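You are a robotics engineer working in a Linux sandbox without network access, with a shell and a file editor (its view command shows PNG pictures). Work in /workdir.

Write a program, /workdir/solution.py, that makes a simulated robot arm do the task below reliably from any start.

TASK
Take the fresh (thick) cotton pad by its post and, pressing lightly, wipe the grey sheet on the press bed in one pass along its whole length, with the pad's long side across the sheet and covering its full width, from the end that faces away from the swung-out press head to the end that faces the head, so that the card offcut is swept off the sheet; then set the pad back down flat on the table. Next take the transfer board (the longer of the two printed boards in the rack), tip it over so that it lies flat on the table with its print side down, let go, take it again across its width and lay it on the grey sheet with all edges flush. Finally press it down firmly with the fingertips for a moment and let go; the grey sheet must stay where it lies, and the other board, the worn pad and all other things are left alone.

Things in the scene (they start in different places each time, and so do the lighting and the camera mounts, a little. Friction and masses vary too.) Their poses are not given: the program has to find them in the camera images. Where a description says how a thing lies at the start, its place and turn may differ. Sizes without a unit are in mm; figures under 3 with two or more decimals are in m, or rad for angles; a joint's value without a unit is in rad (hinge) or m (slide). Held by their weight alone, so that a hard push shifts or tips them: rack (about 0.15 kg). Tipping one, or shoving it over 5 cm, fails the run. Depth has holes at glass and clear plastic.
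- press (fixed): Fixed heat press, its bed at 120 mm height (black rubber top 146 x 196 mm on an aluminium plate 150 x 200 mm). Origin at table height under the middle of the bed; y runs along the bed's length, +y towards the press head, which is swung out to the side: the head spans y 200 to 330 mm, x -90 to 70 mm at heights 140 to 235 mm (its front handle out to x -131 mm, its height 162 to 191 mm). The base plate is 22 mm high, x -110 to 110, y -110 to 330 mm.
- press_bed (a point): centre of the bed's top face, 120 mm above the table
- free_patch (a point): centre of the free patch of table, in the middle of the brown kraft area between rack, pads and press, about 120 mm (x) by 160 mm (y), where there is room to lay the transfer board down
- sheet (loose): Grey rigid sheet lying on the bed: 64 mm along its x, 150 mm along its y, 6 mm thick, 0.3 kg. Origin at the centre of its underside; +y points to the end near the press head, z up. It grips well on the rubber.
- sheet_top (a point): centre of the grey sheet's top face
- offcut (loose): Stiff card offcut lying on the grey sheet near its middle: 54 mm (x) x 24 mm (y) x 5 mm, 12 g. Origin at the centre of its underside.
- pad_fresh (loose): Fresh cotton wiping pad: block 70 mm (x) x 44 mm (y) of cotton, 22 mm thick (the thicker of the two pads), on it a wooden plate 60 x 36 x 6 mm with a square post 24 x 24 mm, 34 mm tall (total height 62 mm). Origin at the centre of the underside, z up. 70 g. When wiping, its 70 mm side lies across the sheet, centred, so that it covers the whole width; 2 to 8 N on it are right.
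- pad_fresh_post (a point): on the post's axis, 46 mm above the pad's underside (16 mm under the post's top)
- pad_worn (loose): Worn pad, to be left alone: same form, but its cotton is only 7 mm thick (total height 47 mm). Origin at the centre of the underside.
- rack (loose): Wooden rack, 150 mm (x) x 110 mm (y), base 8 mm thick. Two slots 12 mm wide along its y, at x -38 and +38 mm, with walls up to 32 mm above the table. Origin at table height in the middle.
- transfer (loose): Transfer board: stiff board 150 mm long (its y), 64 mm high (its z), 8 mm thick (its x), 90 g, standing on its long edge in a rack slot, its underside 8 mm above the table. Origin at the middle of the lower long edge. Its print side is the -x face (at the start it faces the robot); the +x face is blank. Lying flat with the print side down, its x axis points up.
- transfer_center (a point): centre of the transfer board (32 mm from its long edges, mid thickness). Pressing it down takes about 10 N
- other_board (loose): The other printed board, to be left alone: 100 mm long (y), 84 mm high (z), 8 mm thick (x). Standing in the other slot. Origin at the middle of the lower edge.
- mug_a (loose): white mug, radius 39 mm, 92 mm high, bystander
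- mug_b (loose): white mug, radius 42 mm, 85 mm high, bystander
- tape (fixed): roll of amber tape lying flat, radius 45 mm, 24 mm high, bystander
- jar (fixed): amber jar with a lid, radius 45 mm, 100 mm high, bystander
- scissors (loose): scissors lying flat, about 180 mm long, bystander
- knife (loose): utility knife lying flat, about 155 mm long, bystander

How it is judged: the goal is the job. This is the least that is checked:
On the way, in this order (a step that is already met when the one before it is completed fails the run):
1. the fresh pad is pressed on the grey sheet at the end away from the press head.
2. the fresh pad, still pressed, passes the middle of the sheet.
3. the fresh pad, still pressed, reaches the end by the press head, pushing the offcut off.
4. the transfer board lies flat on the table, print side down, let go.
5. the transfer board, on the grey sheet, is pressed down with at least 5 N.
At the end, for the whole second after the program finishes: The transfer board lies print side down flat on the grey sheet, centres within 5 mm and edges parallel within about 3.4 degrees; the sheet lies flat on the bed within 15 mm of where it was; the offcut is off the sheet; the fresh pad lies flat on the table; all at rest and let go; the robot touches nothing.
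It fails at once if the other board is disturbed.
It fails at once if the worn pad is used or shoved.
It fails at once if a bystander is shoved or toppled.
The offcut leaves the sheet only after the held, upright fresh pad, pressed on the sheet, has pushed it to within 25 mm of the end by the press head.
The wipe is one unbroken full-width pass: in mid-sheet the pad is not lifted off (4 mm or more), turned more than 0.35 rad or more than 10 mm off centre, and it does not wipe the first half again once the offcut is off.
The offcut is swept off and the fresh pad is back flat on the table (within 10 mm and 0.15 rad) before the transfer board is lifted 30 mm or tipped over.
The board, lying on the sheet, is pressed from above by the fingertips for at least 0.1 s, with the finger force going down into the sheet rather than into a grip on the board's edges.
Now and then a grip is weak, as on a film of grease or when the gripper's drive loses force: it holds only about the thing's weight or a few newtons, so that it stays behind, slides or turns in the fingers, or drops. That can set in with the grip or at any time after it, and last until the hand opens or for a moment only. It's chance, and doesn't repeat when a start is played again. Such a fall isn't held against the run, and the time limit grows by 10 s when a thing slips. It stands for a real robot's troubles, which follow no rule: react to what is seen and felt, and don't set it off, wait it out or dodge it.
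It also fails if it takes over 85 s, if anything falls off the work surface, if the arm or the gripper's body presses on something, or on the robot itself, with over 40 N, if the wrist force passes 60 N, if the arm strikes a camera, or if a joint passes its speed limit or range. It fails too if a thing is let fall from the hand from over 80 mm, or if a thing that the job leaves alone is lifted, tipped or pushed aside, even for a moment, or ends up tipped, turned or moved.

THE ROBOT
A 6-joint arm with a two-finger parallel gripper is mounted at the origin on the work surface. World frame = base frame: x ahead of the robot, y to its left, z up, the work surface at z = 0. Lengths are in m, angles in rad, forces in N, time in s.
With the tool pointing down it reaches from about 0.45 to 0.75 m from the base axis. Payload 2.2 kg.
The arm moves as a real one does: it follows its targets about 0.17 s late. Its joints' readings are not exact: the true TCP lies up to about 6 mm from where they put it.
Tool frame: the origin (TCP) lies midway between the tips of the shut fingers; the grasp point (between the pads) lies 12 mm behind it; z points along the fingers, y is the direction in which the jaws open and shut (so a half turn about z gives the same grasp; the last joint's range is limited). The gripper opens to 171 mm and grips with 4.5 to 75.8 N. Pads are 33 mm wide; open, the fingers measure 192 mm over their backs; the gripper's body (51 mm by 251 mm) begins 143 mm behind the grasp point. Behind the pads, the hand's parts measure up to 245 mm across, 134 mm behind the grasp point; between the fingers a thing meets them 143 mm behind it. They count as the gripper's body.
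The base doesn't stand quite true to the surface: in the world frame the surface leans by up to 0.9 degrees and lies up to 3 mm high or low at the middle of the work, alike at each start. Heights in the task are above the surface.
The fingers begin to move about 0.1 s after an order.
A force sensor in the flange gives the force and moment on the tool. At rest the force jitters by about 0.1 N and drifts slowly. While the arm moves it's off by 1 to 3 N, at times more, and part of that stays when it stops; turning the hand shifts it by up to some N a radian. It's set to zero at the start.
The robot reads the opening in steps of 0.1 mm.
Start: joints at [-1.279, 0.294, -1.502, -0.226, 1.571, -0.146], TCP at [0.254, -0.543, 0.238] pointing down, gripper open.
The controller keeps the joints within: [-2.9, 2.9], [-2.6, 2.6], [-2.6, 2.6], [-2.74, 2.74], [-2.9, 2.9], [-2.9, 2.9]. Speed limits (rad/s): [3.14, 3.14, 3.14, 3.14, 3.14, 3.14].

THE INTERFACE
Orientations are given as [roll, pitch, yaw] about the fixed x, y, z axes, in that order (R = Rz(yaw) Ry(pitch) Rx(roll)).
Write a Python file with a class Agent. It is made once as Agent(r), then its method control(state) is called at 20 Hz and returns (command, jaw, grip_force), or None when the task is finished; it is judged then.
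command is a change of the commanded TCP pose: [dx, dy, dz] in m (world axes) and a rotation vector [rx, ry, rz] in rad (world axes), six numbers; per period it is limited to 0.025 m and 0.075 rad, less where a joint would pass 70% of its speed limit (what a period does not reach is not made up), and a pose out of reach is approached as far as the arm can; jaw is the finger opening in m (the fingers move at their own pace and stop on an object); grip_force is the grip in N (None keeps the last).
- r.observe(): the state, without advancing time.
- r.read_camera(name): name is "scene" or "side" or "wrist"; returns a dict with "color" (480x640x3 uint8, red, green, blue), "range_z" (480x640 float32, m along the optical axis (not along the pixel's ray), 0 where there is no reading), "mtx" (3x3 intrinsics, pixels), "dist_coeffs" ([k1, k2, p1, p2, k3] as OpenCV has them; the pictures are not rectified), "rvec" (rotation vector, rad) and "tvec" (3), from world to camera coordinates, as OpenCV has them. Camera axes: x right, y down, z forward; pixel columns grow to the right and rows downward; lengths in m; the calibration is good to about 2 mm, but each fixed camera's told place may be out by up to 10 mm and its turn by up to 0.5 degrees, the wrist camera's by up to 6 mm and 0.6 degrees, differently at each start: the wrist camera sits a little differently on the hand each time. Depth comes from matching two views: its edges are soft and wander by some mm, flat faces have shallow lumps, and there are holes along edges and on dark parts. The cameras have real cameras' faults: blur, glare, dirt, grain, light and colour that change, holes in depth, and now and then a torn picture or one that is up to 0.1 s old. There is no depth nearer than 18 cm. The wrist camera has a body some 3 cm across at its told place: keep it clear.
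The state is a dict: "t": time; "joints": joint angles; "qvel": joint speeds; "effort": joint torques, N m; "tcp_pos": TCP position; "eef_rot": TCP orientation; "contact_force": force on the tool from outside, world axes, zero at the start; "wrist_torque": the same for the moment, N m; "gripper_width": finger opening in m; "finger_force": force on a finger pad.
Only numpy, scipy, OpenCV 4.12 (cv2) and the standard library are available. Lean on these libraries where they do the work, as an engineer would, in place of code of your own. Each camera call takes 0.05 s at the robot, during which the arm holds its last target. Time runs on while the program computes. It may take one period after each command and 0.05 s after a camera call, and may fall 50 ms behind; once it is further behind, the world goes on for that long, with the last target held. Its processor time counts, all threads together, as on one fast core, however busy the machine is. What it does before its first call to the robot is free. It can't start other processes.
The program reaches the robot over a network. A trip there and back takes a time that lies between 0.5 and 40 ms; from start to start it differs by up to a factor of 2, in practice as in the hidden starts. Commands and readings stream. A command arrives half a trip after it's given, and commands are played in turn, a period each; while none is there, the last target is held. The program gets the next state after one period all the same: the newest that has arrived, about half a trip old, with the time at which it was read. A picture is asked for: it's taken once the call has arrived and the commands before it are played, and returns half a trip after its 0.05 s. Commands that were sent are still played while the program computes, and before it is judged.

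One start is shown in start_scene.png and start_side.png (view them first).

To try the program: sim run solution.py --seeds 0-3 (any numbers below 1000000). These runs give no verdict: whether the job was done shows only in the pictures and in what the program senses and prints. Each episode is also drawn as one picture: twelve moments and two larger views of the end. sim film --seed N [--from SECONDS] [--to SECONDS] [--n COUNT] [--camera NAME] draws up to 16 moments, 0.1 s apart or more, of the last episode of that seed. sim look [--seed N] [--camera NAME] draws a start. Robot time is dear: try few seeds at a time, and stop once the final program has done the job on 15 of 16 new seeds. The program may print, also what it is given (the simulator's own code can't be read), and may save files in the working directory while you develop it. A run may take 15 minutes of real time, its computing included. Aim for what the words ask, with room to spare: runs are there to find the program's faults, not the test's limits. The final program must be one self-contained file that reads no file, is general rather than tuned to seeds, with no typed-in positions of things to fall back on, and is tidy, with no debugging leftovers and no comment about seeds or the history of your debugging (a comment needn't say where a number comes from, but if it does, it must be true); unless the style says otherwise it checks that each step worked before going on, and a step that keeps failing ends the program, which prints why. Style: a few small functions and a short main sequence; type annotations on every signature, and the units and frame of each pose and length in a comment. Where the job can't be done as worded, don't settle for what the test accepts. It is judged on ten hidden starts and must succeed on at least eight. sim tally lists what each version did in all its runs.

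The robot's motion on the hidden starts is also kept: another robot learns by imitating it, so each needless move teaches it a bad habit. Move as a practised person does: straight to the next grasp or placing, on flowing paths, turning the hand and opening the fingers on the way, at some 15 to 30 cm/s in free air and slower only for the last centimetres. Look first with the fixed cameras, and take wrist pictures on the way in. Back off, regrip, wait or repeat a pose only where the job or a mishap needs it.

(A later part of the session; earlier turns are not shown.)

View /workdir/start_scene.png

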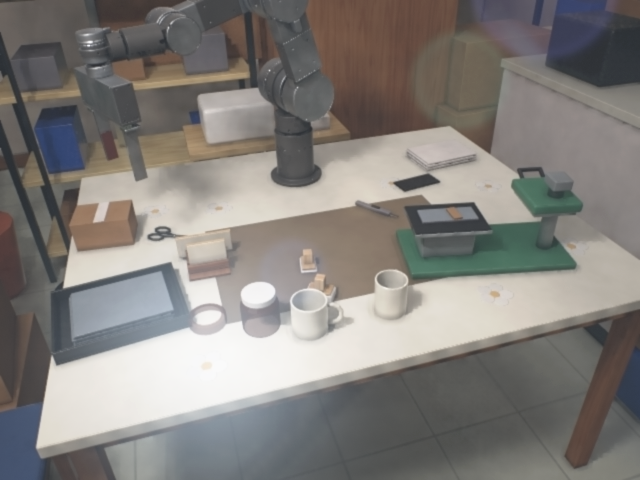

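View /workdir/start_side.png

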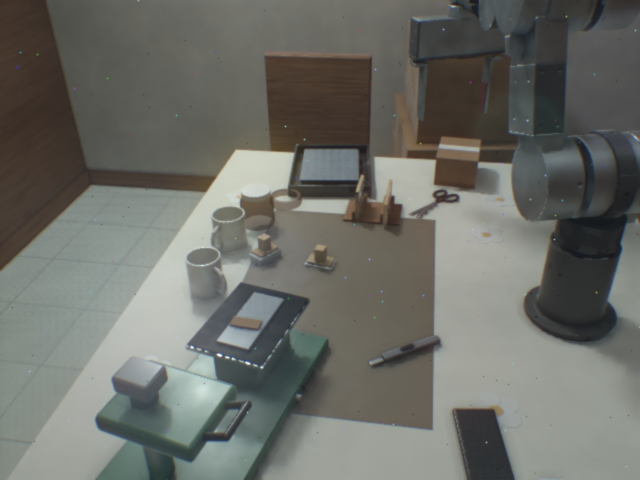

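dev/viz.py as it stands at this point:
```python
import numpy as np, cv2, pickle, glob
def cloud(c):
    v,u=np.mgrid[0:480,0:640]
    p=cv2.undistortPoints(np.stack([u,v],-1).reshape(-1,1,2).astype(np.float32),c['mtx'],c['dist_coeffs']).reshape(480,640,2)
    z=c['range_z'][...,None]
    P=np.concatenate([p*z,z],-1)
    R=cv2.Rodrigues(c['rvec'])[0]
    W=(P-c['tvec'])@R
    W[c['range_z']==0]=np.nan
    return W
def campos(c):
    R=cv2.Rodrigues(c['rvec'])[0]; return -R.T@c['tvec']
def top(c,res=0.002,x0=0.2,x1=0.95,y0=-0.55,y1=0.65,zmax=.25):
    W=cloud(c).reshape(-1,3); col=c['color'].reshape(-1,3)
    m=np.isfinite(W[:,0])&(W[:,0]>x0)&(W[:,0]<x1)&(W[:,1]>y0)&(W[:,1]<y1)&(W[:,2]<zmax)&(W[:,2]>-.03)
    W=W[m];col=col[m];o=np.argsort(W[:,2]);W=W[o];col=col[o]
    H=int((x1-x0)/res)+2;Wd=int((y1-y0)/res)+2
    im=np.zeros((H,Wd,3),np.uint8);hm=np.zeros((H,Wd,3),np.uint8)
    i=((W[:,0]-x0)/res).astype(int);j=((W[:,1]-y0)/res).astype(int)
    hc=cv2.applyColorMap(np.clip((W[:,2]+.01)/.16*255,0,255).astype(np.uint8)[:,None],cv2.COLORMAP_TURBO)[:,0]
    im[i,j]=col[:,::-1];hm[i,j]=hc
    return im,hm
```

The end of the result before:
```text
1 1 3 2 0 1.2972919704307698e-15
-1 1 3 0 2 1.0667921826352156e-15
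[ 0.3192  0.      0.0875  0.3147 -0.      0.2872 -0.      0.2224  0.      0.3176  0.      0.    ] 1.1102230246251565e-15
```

```bash
cd /workdir/dev; cat > v3.py <<'E'
from viz import *
from scipy.spatial.transform import Rotation as Rot
np.set_printoptions(precision=1,suppress=True,linewidth=200)
fs=sorted(glob.glob('/workdir/data/p0*'))
rows=[]
for f in fs:
    d=pickle.load(open(f,'rb')); c=d['wrist'][0]; st=d['st']
    R=Rot.from_euler('xyz',st['eef_rot']).as_matrix()
    T=(cloud(c)-st['tcp_pos'])@R*1000
    row=[]
    for sl in (np.s_[240:340,80:180],np.s_[240:340,410:510]):
        col=c['color'][sl][...,::-1].astype(float); col=(255*(col/col.max())**.6).astype(np.uint8)
        z=T[sl][...,2]; im=cv2.applyColorMap(np.clip((np.nan_to_num(z)+60)/80*255,0,255).astype(np.uint8),cv2.COLORMAP_TURBO); im[np.isnan(z)]=0
        row+= [col,im]
    rows.append(cv2.resize(np.hstack(row),None,fx=2.4,fy=2.4,interpolation=cv2.INTER_NEAREST))
    for c in d['wrist']:
        T=(cloud(c)-st['tcp_pos'])@R*1000
        P=T.reshape(-1,3);P=P[np.isfinite(P[:,0])&(P[:,2]<20)]
        o=[]
        for s in(-1,1):
            Q=P[P[:,1]*s>0]; o+=[len(Q),np.percentile(Q[:,0],[50,95]),np.percentile(Q[:,1]*s,[5,30]),np.percentile(Q[:,2],[95,99])]
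        print(*o)
    print()
cv2.imwrite('/workdir/pics/w.png',np.hstack([np.vstack(rows[:4]),np.vstack(rows[4:])]))
d=pickle.load(open(fs[0],'rb'));out=[]
for f in fs[:4]:
  d=pickle.load(open(f,'rb'));c=d['wrist'][0];st=d['st'];R=Rot.from_euler('xyz',st['eef_rot']).as_matrix()
  P=((cloud(c)-st['tcp_pos'])@R*1000).reshape(-1,3);P=P[np.isfinite(P[:,0])&(P[:,2]<30)]
  r=[]
  for s in(-1,1):
    Q=P[P[:,1]*s>0].copy();Q[:,1]=Q[:,1]*s-85.5
    for a,b in((0,2),(1,2),(0,1)):
        im=np.zeros((300,300,3),np.uint8);im[150]=80;im[:,150]=80
        i=np.clip((Q[:,b]*4+150).astype(int),0,299);j=np.clip((Q[:,a]*4+150).astype(int),0,299);im[i,j]=255;r.append(im)
  out.append(np.hstack(r))
cv2.imwrite('/workdir/pics/top.png',np.vstack(out))
E
python3 v3.py
```

View /workdir/pics/w.png

View /workdir/pics/top.png

```text
3957 [ 0.5 12.9] [81.1 81.9] [-8.6  6.4] 3233 [ 0.4 11.9] [87.4 87.8] [-9.  -4.4]
3959 [ 0.9 13. ] [81.  81.7] [-8.8  6.5] 3209 [ 0.  11.8] [87.4 88. ] [-8.6 -4. ]
3922 [ 0.9 12.9] [81.  81.8] [-9.6  3.5] 3221 [ 0.8 12. ] [87.2 87.8] [-9.1 -4.5]

3748 [ 0.4 12.6] [81.5 82.1] [-10.7   1.6] 3242 [ 1.2 13. ] [88.1 88.8] [-8.8 -4.2]
3722 [ 0.6 12.4] [81.3 82.1] [-11.5   0.5] 3221 [ 1.1 13.2] [88.1 88.9] [-9.  -5.1]
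3743 [ 0.3 12.4] [81.6 82.2] [-10.8   2.7] 3268 [ 1.6 13.2] [88.1 88.9] [-8.5 -4.6]

3214 [ 2.  13.6] [87.1 87.8] [-9.7  2.8] 3040 [ 2.5 14. ] [82.8 83.3] [-7.5 -1.1]
2783 [ 3.8 13.6] [87.1 87.8] [-7.8  5.2] 3009 [ 2.1 14.1] [82.5 83.2] [-7.  -2.5]
3131 [ 2.8 13.5] [86.9 87.6] [-10.6   2.5] 3026 [ 2.1 14.1] [82.9 83.5] [-7.2 -3.7]

2218 [ 8.  16.4] [83.1 84. ] [-9.4  4.2] 3038 [ 3.4 15.6] [87.1 87.6] [-7.9 -3.3]
2465 [ 7.3 16.2] [83.4 84.1] [-7.   8.8] 3063 [ 3.9 15.9] [87.1 87.7] [-8.3 -4.8]
3203 [ 5.1 16.3] [83.4 84. ] [-10.9   1.3] 3053 [ 3.8 15.7] [87.1 87.6] [-8.  -4.6]

3477 [ 9.2 21.2] [81.6 82.2] [-6.   5.6] 3203 [ 7.5 20.1] [88.4 89. ] [-5.  -1.2]
2892 [ 8.7 21.4] [81.5 82.2] [-5.6  6.4] 3045 [ 7.4 19.9] [88.4 89. ] [-4.1 -0.2]
3416 [ 9.3 21.1] [81.5 82.2] [-6.8  6.4] 3217 [ 7.9 20. ] [88.5 89. ] [-5.1 -0.5]

3488 [ 2.9 14.9] [81.3 82.1] [-12.3   0.1] 3066 [ 3.7 15.7] [88.5 89.2] [-11.6  -7.8]
3395 [ 3.7 15.4] [81.3 82. ] [-12.2   1.6] 3082 [ 4.  15.9] [88.3 89.2] [-11.4  -6.7]
3503 [ 3.1 15.2] [81.2 82. ] [-13.    0.5] 3088 [ 3.7 15.8] [88.4 89.3] [-11.6  -7.9]

3992 [ 4.  16.5] [83.1 84. ] [-4.2  6.8] 3190 [ 5.5 17.6] [87.2 87.8] [-2.6  1.8]
4031 [ 3.9 16.6] [83.3 84. ] [-3.8  7.7] 2831 [ 7.  17.7] [87.4 87.9] [-1.4  2.2]
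4007 [ 4.  16.7] [83.2 84. ] [-4.4  6.9] 3281 [ 6.1 17.8] [87.1 87.7] [-3.   1.4]

3485 [ 3.9 15.4] [84.4 85. ] [-9.8  5.2] 2992 [ 4. 16.] [85.  85.9] [-10.3  -4.8]
3474 [ 4.3 15.4] [84.4 85. ] [-9.4  2.7] 2930 [ 4.5 16.1] [85.4 86. ] [-10.1  -5.7]
3326 [ 4.4 15.3] [84.3 84.9] [-8.9  6.5] 3028 [ 4.4 16.1] [85.2 85.8] [-10.5  -5.1]
```

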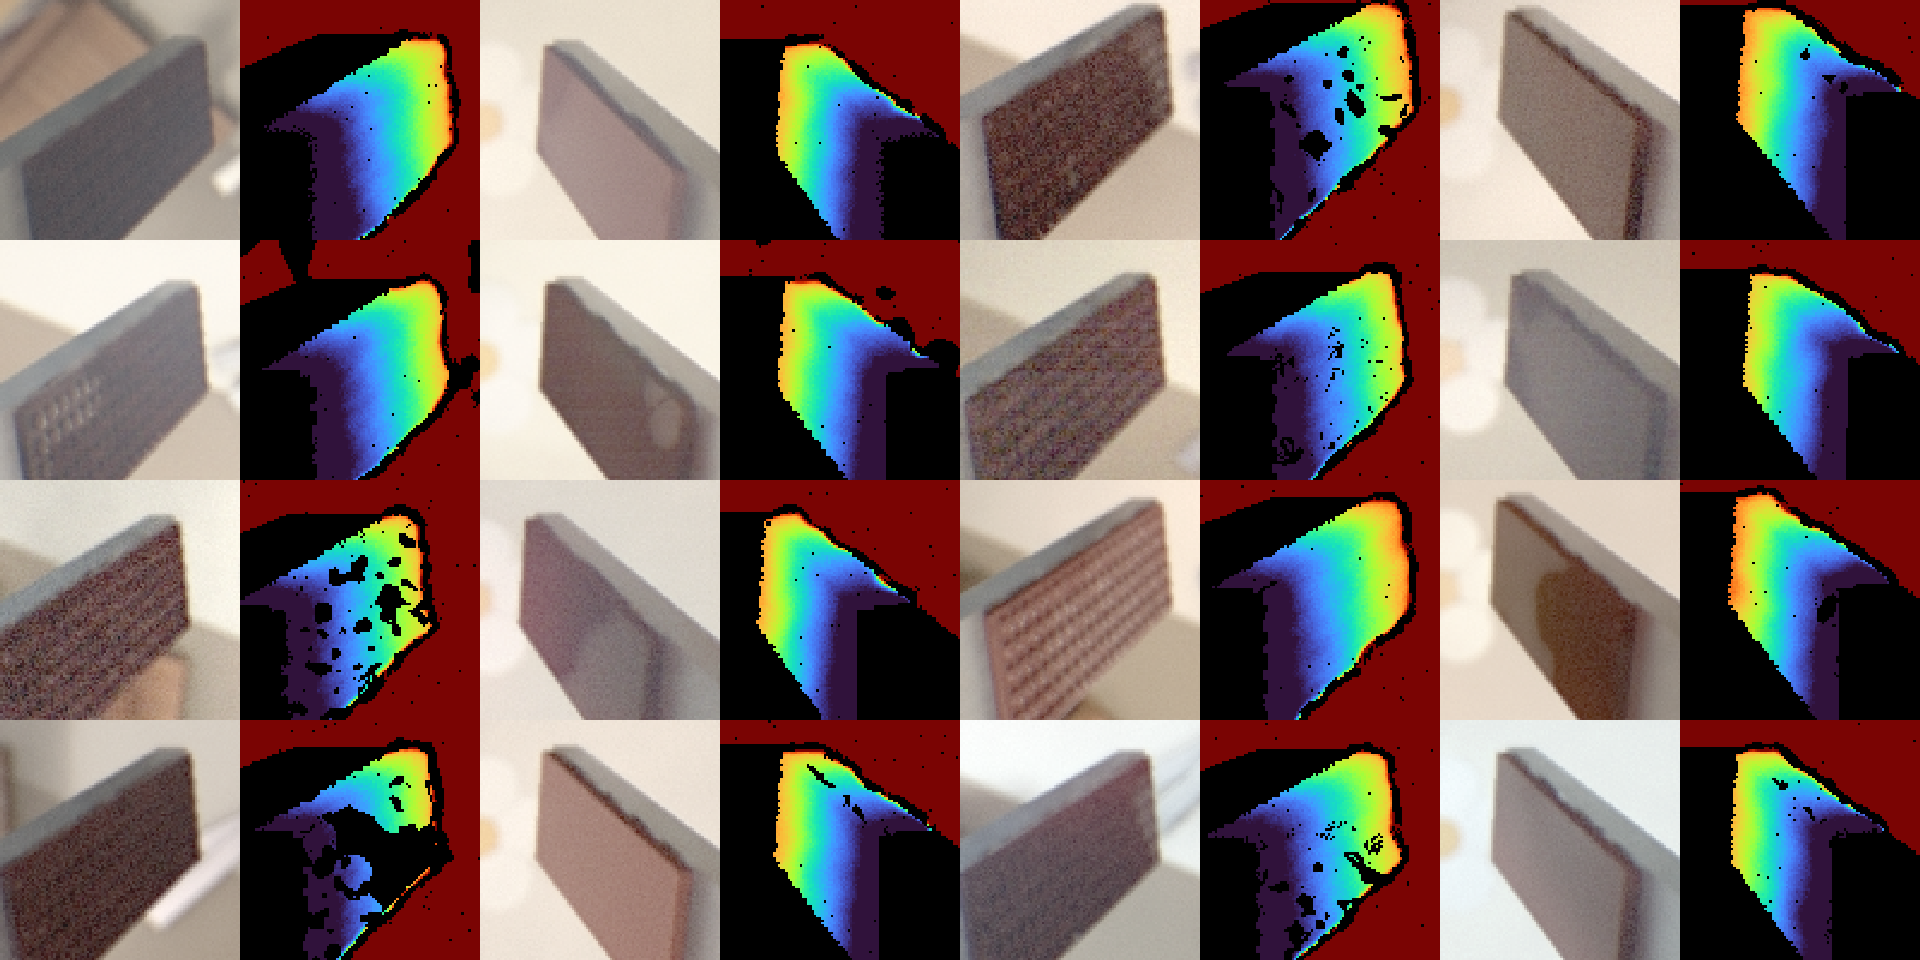

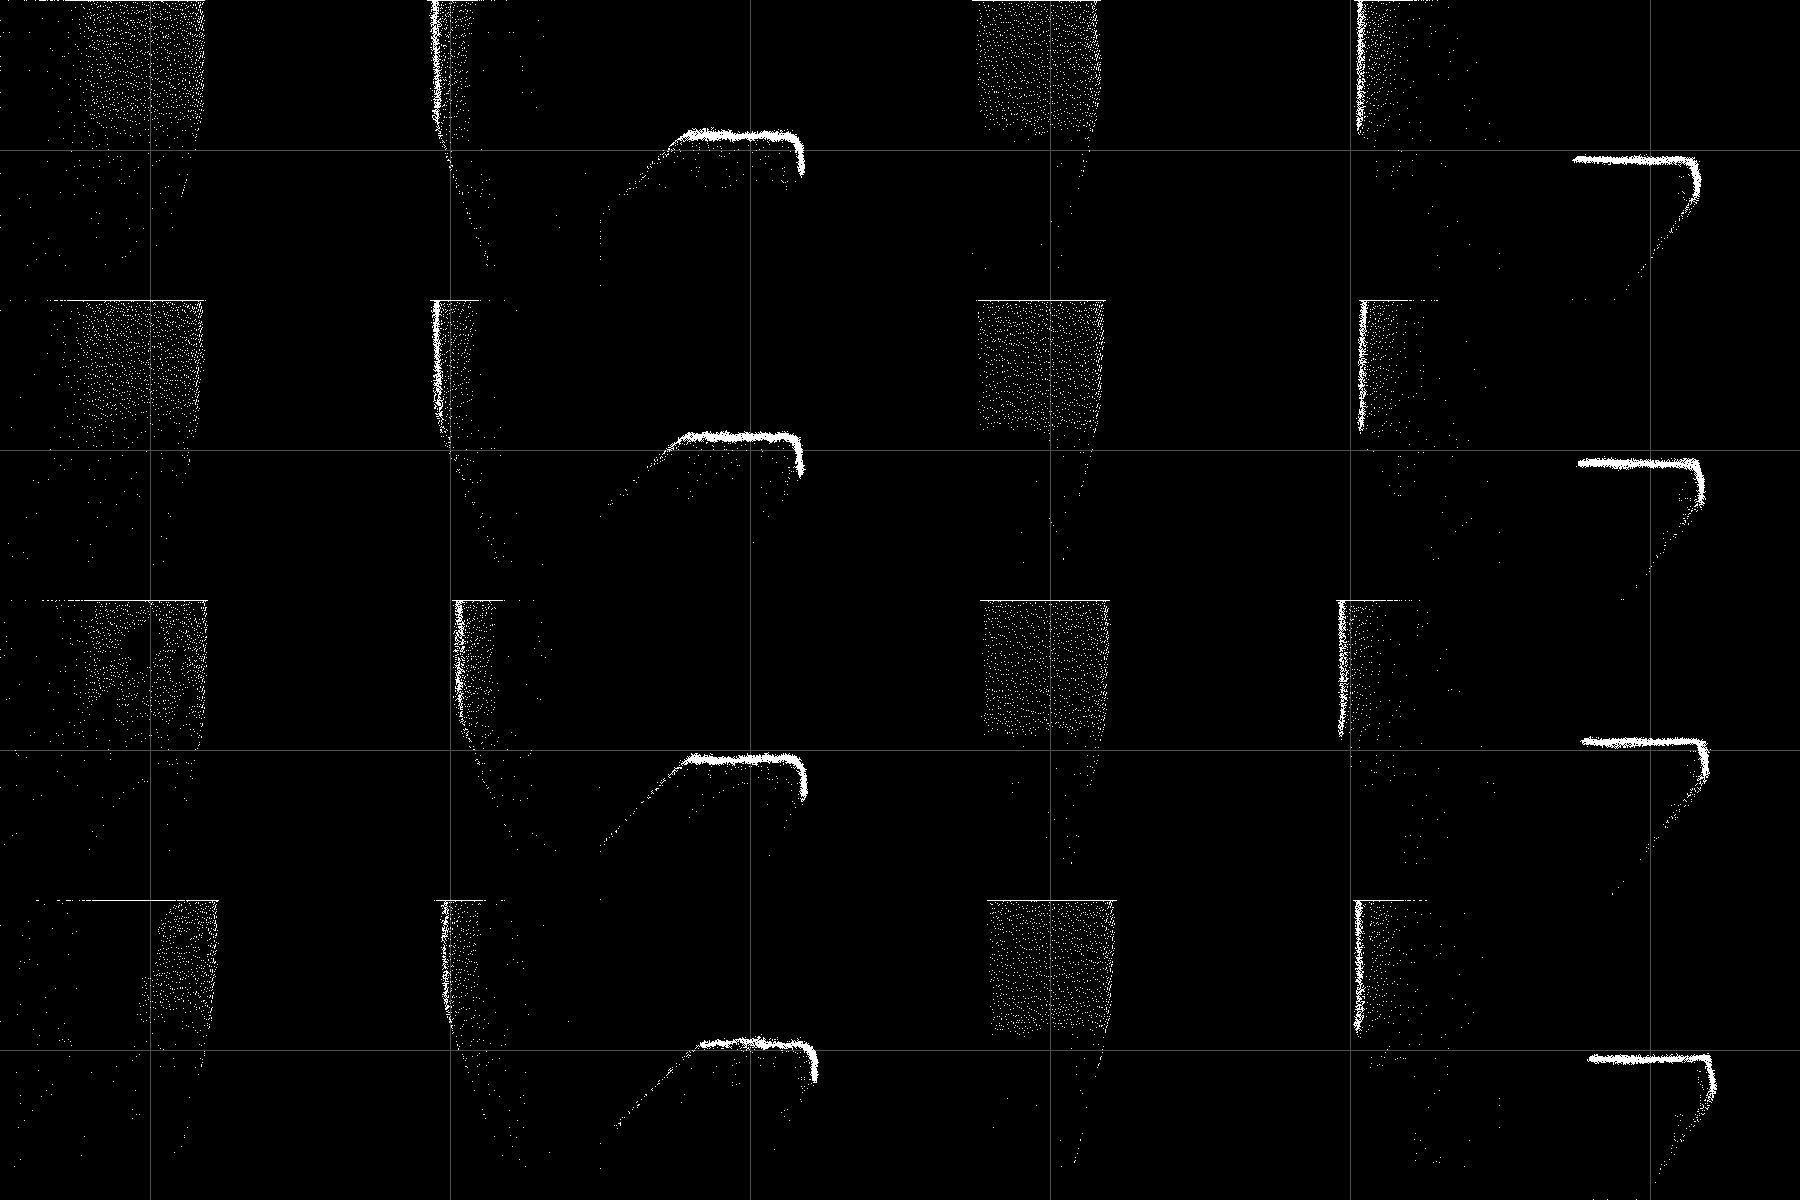

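```bash
cd /workdir/dev; cat > v4.py <<'E'
from viz import *
fs=sorted(glob.glob('/workdir/data/p0*'))
def hmap(c,res=.004):
    W=cloud(c).reshape(-1,3);W=W[np.isfinite(W[:,0])]
    W=W[(W[:,0]>.25)&(W[:,0]<.95)&(abs(W[:,1]-.05)<.6)&(W[:,2]<.26)&(W[:,2]>-.03)]
    m=abs(W[:,2])<.02
    for t in(.008,.004,.003):
        p=np.linalg.lstsq(np.c_[W[m,:2],np.ones(m.sum())],W[m,2],rcond=None)[0];h=W[:,2]-W[:,:2]@p[:2]-p[2];m=abs(h)<t
    print(p.round(4),end=' ')
    H=np.full((176,301),-1.);np.maximum.at(H,(((W[:,0]-.25)/res).astype(int),((W[:,1]+.55)/res).astype(int)),h)
    im=cv2.applyColorMap(np.clip((H+.01)/.16*255,0,255).astype(np.uint8),cv2.COLORMAP_TURBO);im[H==-1]=0
    im[37::25,::5]=255;im[::5,12::25]=255
    return cv2.resize(im,None,fx=1.6,fy=1.6,interpolation=0)
o=[]
for f in fs:
    d=pickle.load(open(f,'rb'));o.append(np.hstack([hmap(d[n][0]) for n in('scene','side')]));print()
cv2.imwrite('/workdir/pics/top.png',np.hstack([np.vstack(o[:4]),np.vstack(o[4:])]))
E
python3 v4.py
cat > ik.py <<'E'
import numpy as np
from scipy.spatial.transform import Rotation as Rot
def ik(x,y,z,yaw,lean):
    R=Rot.from_euler('xyz',[np.pi,lean,yaw]).as_matrix();W=np.array([x,y,z])-.3176*R[:,2]
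    r=np.hypot(*W[:2]);q1=np.arctan2(W[1],W[0])-np.arcsin(.0875/r)
    R1=Rot.from_euler('z',q1).as_matrix();t=R1.T@R[:,2]
    a=np.arctan2(-t[2],t[0]);z4=np.array([np.sin(a),np.cos(a)])
    u=np.array([np.sqrt(r*r-.0875**2),W[2]-.3192])-.2224*z4
    c=(u@u-.3147**2-.2872**2)/(2*.3147*.2872)
    if abs(c)>1:return None
    e=np.arccos(c);q2=np.arctan2(u[0],u[1])-np.arctan2(.2872*np.sin(e),.3147+.2872*np.cos(e))
    return np.array([q1,q2,-e,a-q2-e,np.pi/2+np.arcsin(t[1])])
if __name__=='__main__':
    print(ik(.55,-.2,.2,0,-.6))
    for x,y in((.42,0),(.46,0),(.5,0),(.55,0),(.5,-.28),(.58,-.28),(.66,-.28),(.7,-.3)):
      for z in(.05,.12):
        ok=[l for l in np.arange(-1,1,.05) if (q:=ik(x,y,z,0,l)) is not None and -2.45<q[2]<-.45]
        print(x,y,z,round(min(ok),2),round(max(ok),2))
E
python3 ik.py
```

View /workdir/pics/top.png

```text
[ 0.0038 -0.0032  0.0014] [ 0.0117 -0.0084 -0.0113] 
[-0.0039 -0.0053  0.0141] [-0.0057 -0.0078 -0.0092] 
[ 0.0033 -0.0073 -0.0071] [ 0.002  -0.0128 -0.0035] 
[ 0.0036 -0.0128 -0.0109] [ 0.0043 -0.0175  0.0049] 
[-0.0027 -0.0138  0.0053] [ 0.0061 -0.0075 -0.0037] 
[ 0.0061 -0.0097 -0.0047] [ 0.0108 -0.0129 -0.0008] 
[-0.0024 -0.0098  0.0121] [ 0.001  -0.0085 -0.008 ] 
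[-0.0033 -0.0086  0.0106] [ 0.0071 -0.0117 -0.0064] 
[-0.70406762  0.30194154 -2.40394892 -1.6157617   1.94497301]
0.42 0 0.05 -1.0 0.95
0.42 0 0.12 0.0 0.95
0.46 0 0.05 -1.0 0.9
0.46 0 0.12 -1.0 0.85
0.5 0 0.05 -1.0 0.8
0.5 0 0.12 -1.0 0.75
0.55 0 0.05 -1.0 0.65
0.55 0 0.12 -1.0 0.6
0.5 -0.28 0.05 -1.0 0.7
0.5 -0.28 0.12 -1.0 0.65
0.58 -0.28 0.05 -1.0 0.45
0.58 -0.28 0.12 -1.0 0.4
0.66 -0.28 0.05 -1.0 0.25
0.66 -0.28 0.12 -1.0 0.2
0.7 -0.3 0.05 -1.0 0.15
0.7 -0.3 0.12 -1.0 0.1
```

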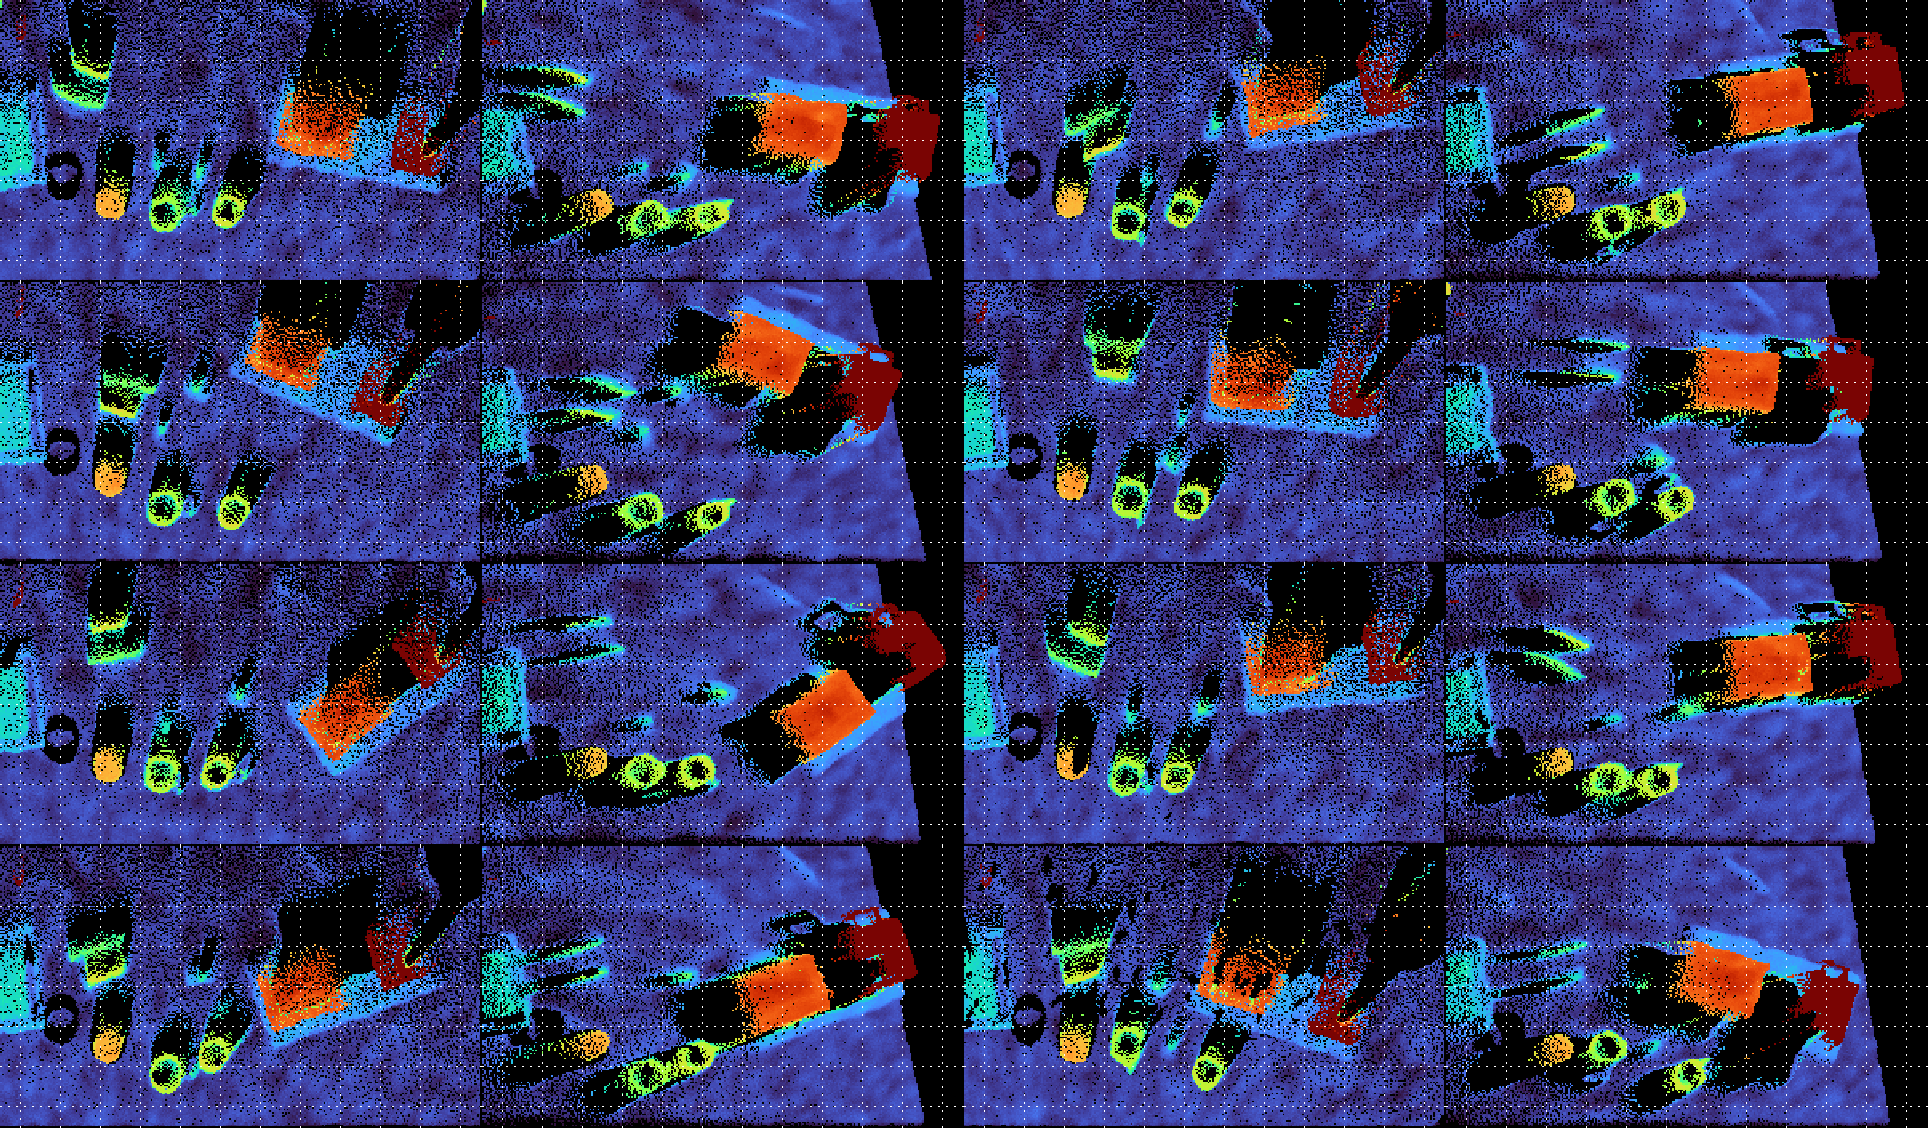

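```bash
cd /workdir; cat > dev/probe2.py <<'E'
import numpy as np, pickle, time
from scipy.spatial.transform import Rotation as Rot
def down(yaw,tilt=0): return Rot.from_euler('xyz',[np.pi,tilt,yaw])
class Agent:
    def __init__(s, r):
        s.r=r; s.log=[]; s.pics=[]; s.g=s.main(); s.p=np.array([.254,-.543,.238]); s.R=down(-1.133); s.jaw=.171
    def move(s,p,R,T,hold=.4,at=()):
        p0,R0=s.p.copy(),s.R; w=(R*R0.inv()).as_rotvec(); n=int(T*20)
        for i in range(1,n+1):
            u=(1-np.cos(np.pi*i/n))/2
            pn=p0+(np.array(p)-p0)*u; Rn=Rot.from_rotvec(w*u)*R0
            c=np.r_[pn-s.p,(Rn*s.R.inv()).as_rotvec()]; s.p,s.R=pn,Rn
            yield c
            if i in at: s.snap('wrist')
        for i in range(int(hold*20)): yield np.zeros(6)
    def snap(s,*names):
        s.pics.append((s.st,{n:s.r.read_camera(n) for n in names}))
    def main(s):
        s.snap('scene','side','wrist');s.snap('wrist');s.snap('wrist')
        yield from s.move([.56,-.08,.18],down(0),2.2,at=(30,34,38,42)); s.snap('wrist')
        s.jaw=.03
        yield from s.move([.52,.17,.21],down(0),1.4); s.snap('wrist')
        s.jaw=.171
        yield from s.move([.52,-.25,.15],down(0,.45),2); s.snap('wrist')
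    def control(s, st):
        s.st=st
        s.log.append((st,s.p.copy(),s.R.as_rotvec()))
        c=next(s.g,None)
        if c is None:
            pickle.dump((s.log,s.pics),open('/workdir/data/p2_%d.pkl'%(time.time()*1000),'wb')); return None
        return c,s.jaw,20
E
sim run dev/probe2.py --seeds 0-7 | grep -v drawn; cd dev; cat > v5.py <<'E'
from viz import *
fs=sorted(glob.glob('/workdir/data/p2*'))
def dz(c):
    W=cloud(c)[...,2]; im=cv2.applyColorMap(np.clip((np.nan_to_num(W)+.01)/.16*255,0,255).astype(np.uint8),cv2.COLORMAP_TURBO); im[np.isnan(W)]=0; return im
o=[]
for f in fs:
    log,pics=pickle.load(open(f,'rb'))
    o.append(cv2.resize(np.hstack([g for i in(7,8,9) for g in(pics[i][1]['wrist']['color'][:410,:,::-1],dz(pics[i][1]['wrist'])[:410])]),None,fx=.52,fy=.52,interpolation=cv2.INTER_AREA))
cv2.imwrite('/workdir/pics/w.png',np.vstack(o))
E
python3 v5.py
```

View /workdir/pics/w.png

```text
seed 0: ran (8.9 s)
  peaks (forces smoothed over 0.04 s; joint_speed as a share of its limit): {'wrist_N': 3.43, 'joint_speed': 0.25}
seed 1: ran (8.85 s)
  peaks (forces smoothed over 0.04 s; joint_speed as a share of its limit): {'wrist_N': 3.43, 'joint_speed': 0.25}
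seed 2: ran (8.93 s)
  peaks (forces smoothed over 0.04 s; joint_speed as a share of its limit): {'wrist_N': 3.6, 'joint_speed': 0.25}
seed 3: ran (8.95 s)
  peaks (forces smoothed over 0.04 s; joint_speed as a share of its limit): {'wrist_N': 3.6, 'joint_speed': 0.25}
seed 4: ran (8.87 s)
  peaks (forces smoothed over 0.04 s; joint_speed as a share of its limit): {'wrist_N': 3.24, 'joint_speed': 0.25}
seed 5: ran (8.88 s)
  peaks (forces smoothed over 0.04 s; joint_speed as a share of its limit): {'wrist_N': 3.43, 'joint_speed': 0.25}
seed 6: ran (8.86 s)
  peaks (forces smoothed over 0.04 s; joint_speed as a share of its limit): {'wrist_N': 3.43, 'joint_speed': 0.25}
seed 7: ran (8.9 s)
  peaks (forces smoothed over 0.04 s; joint_speed as a share of its limit): {'wrist_N': 3.43, 'joint_speed': 0.25}
8 run
```

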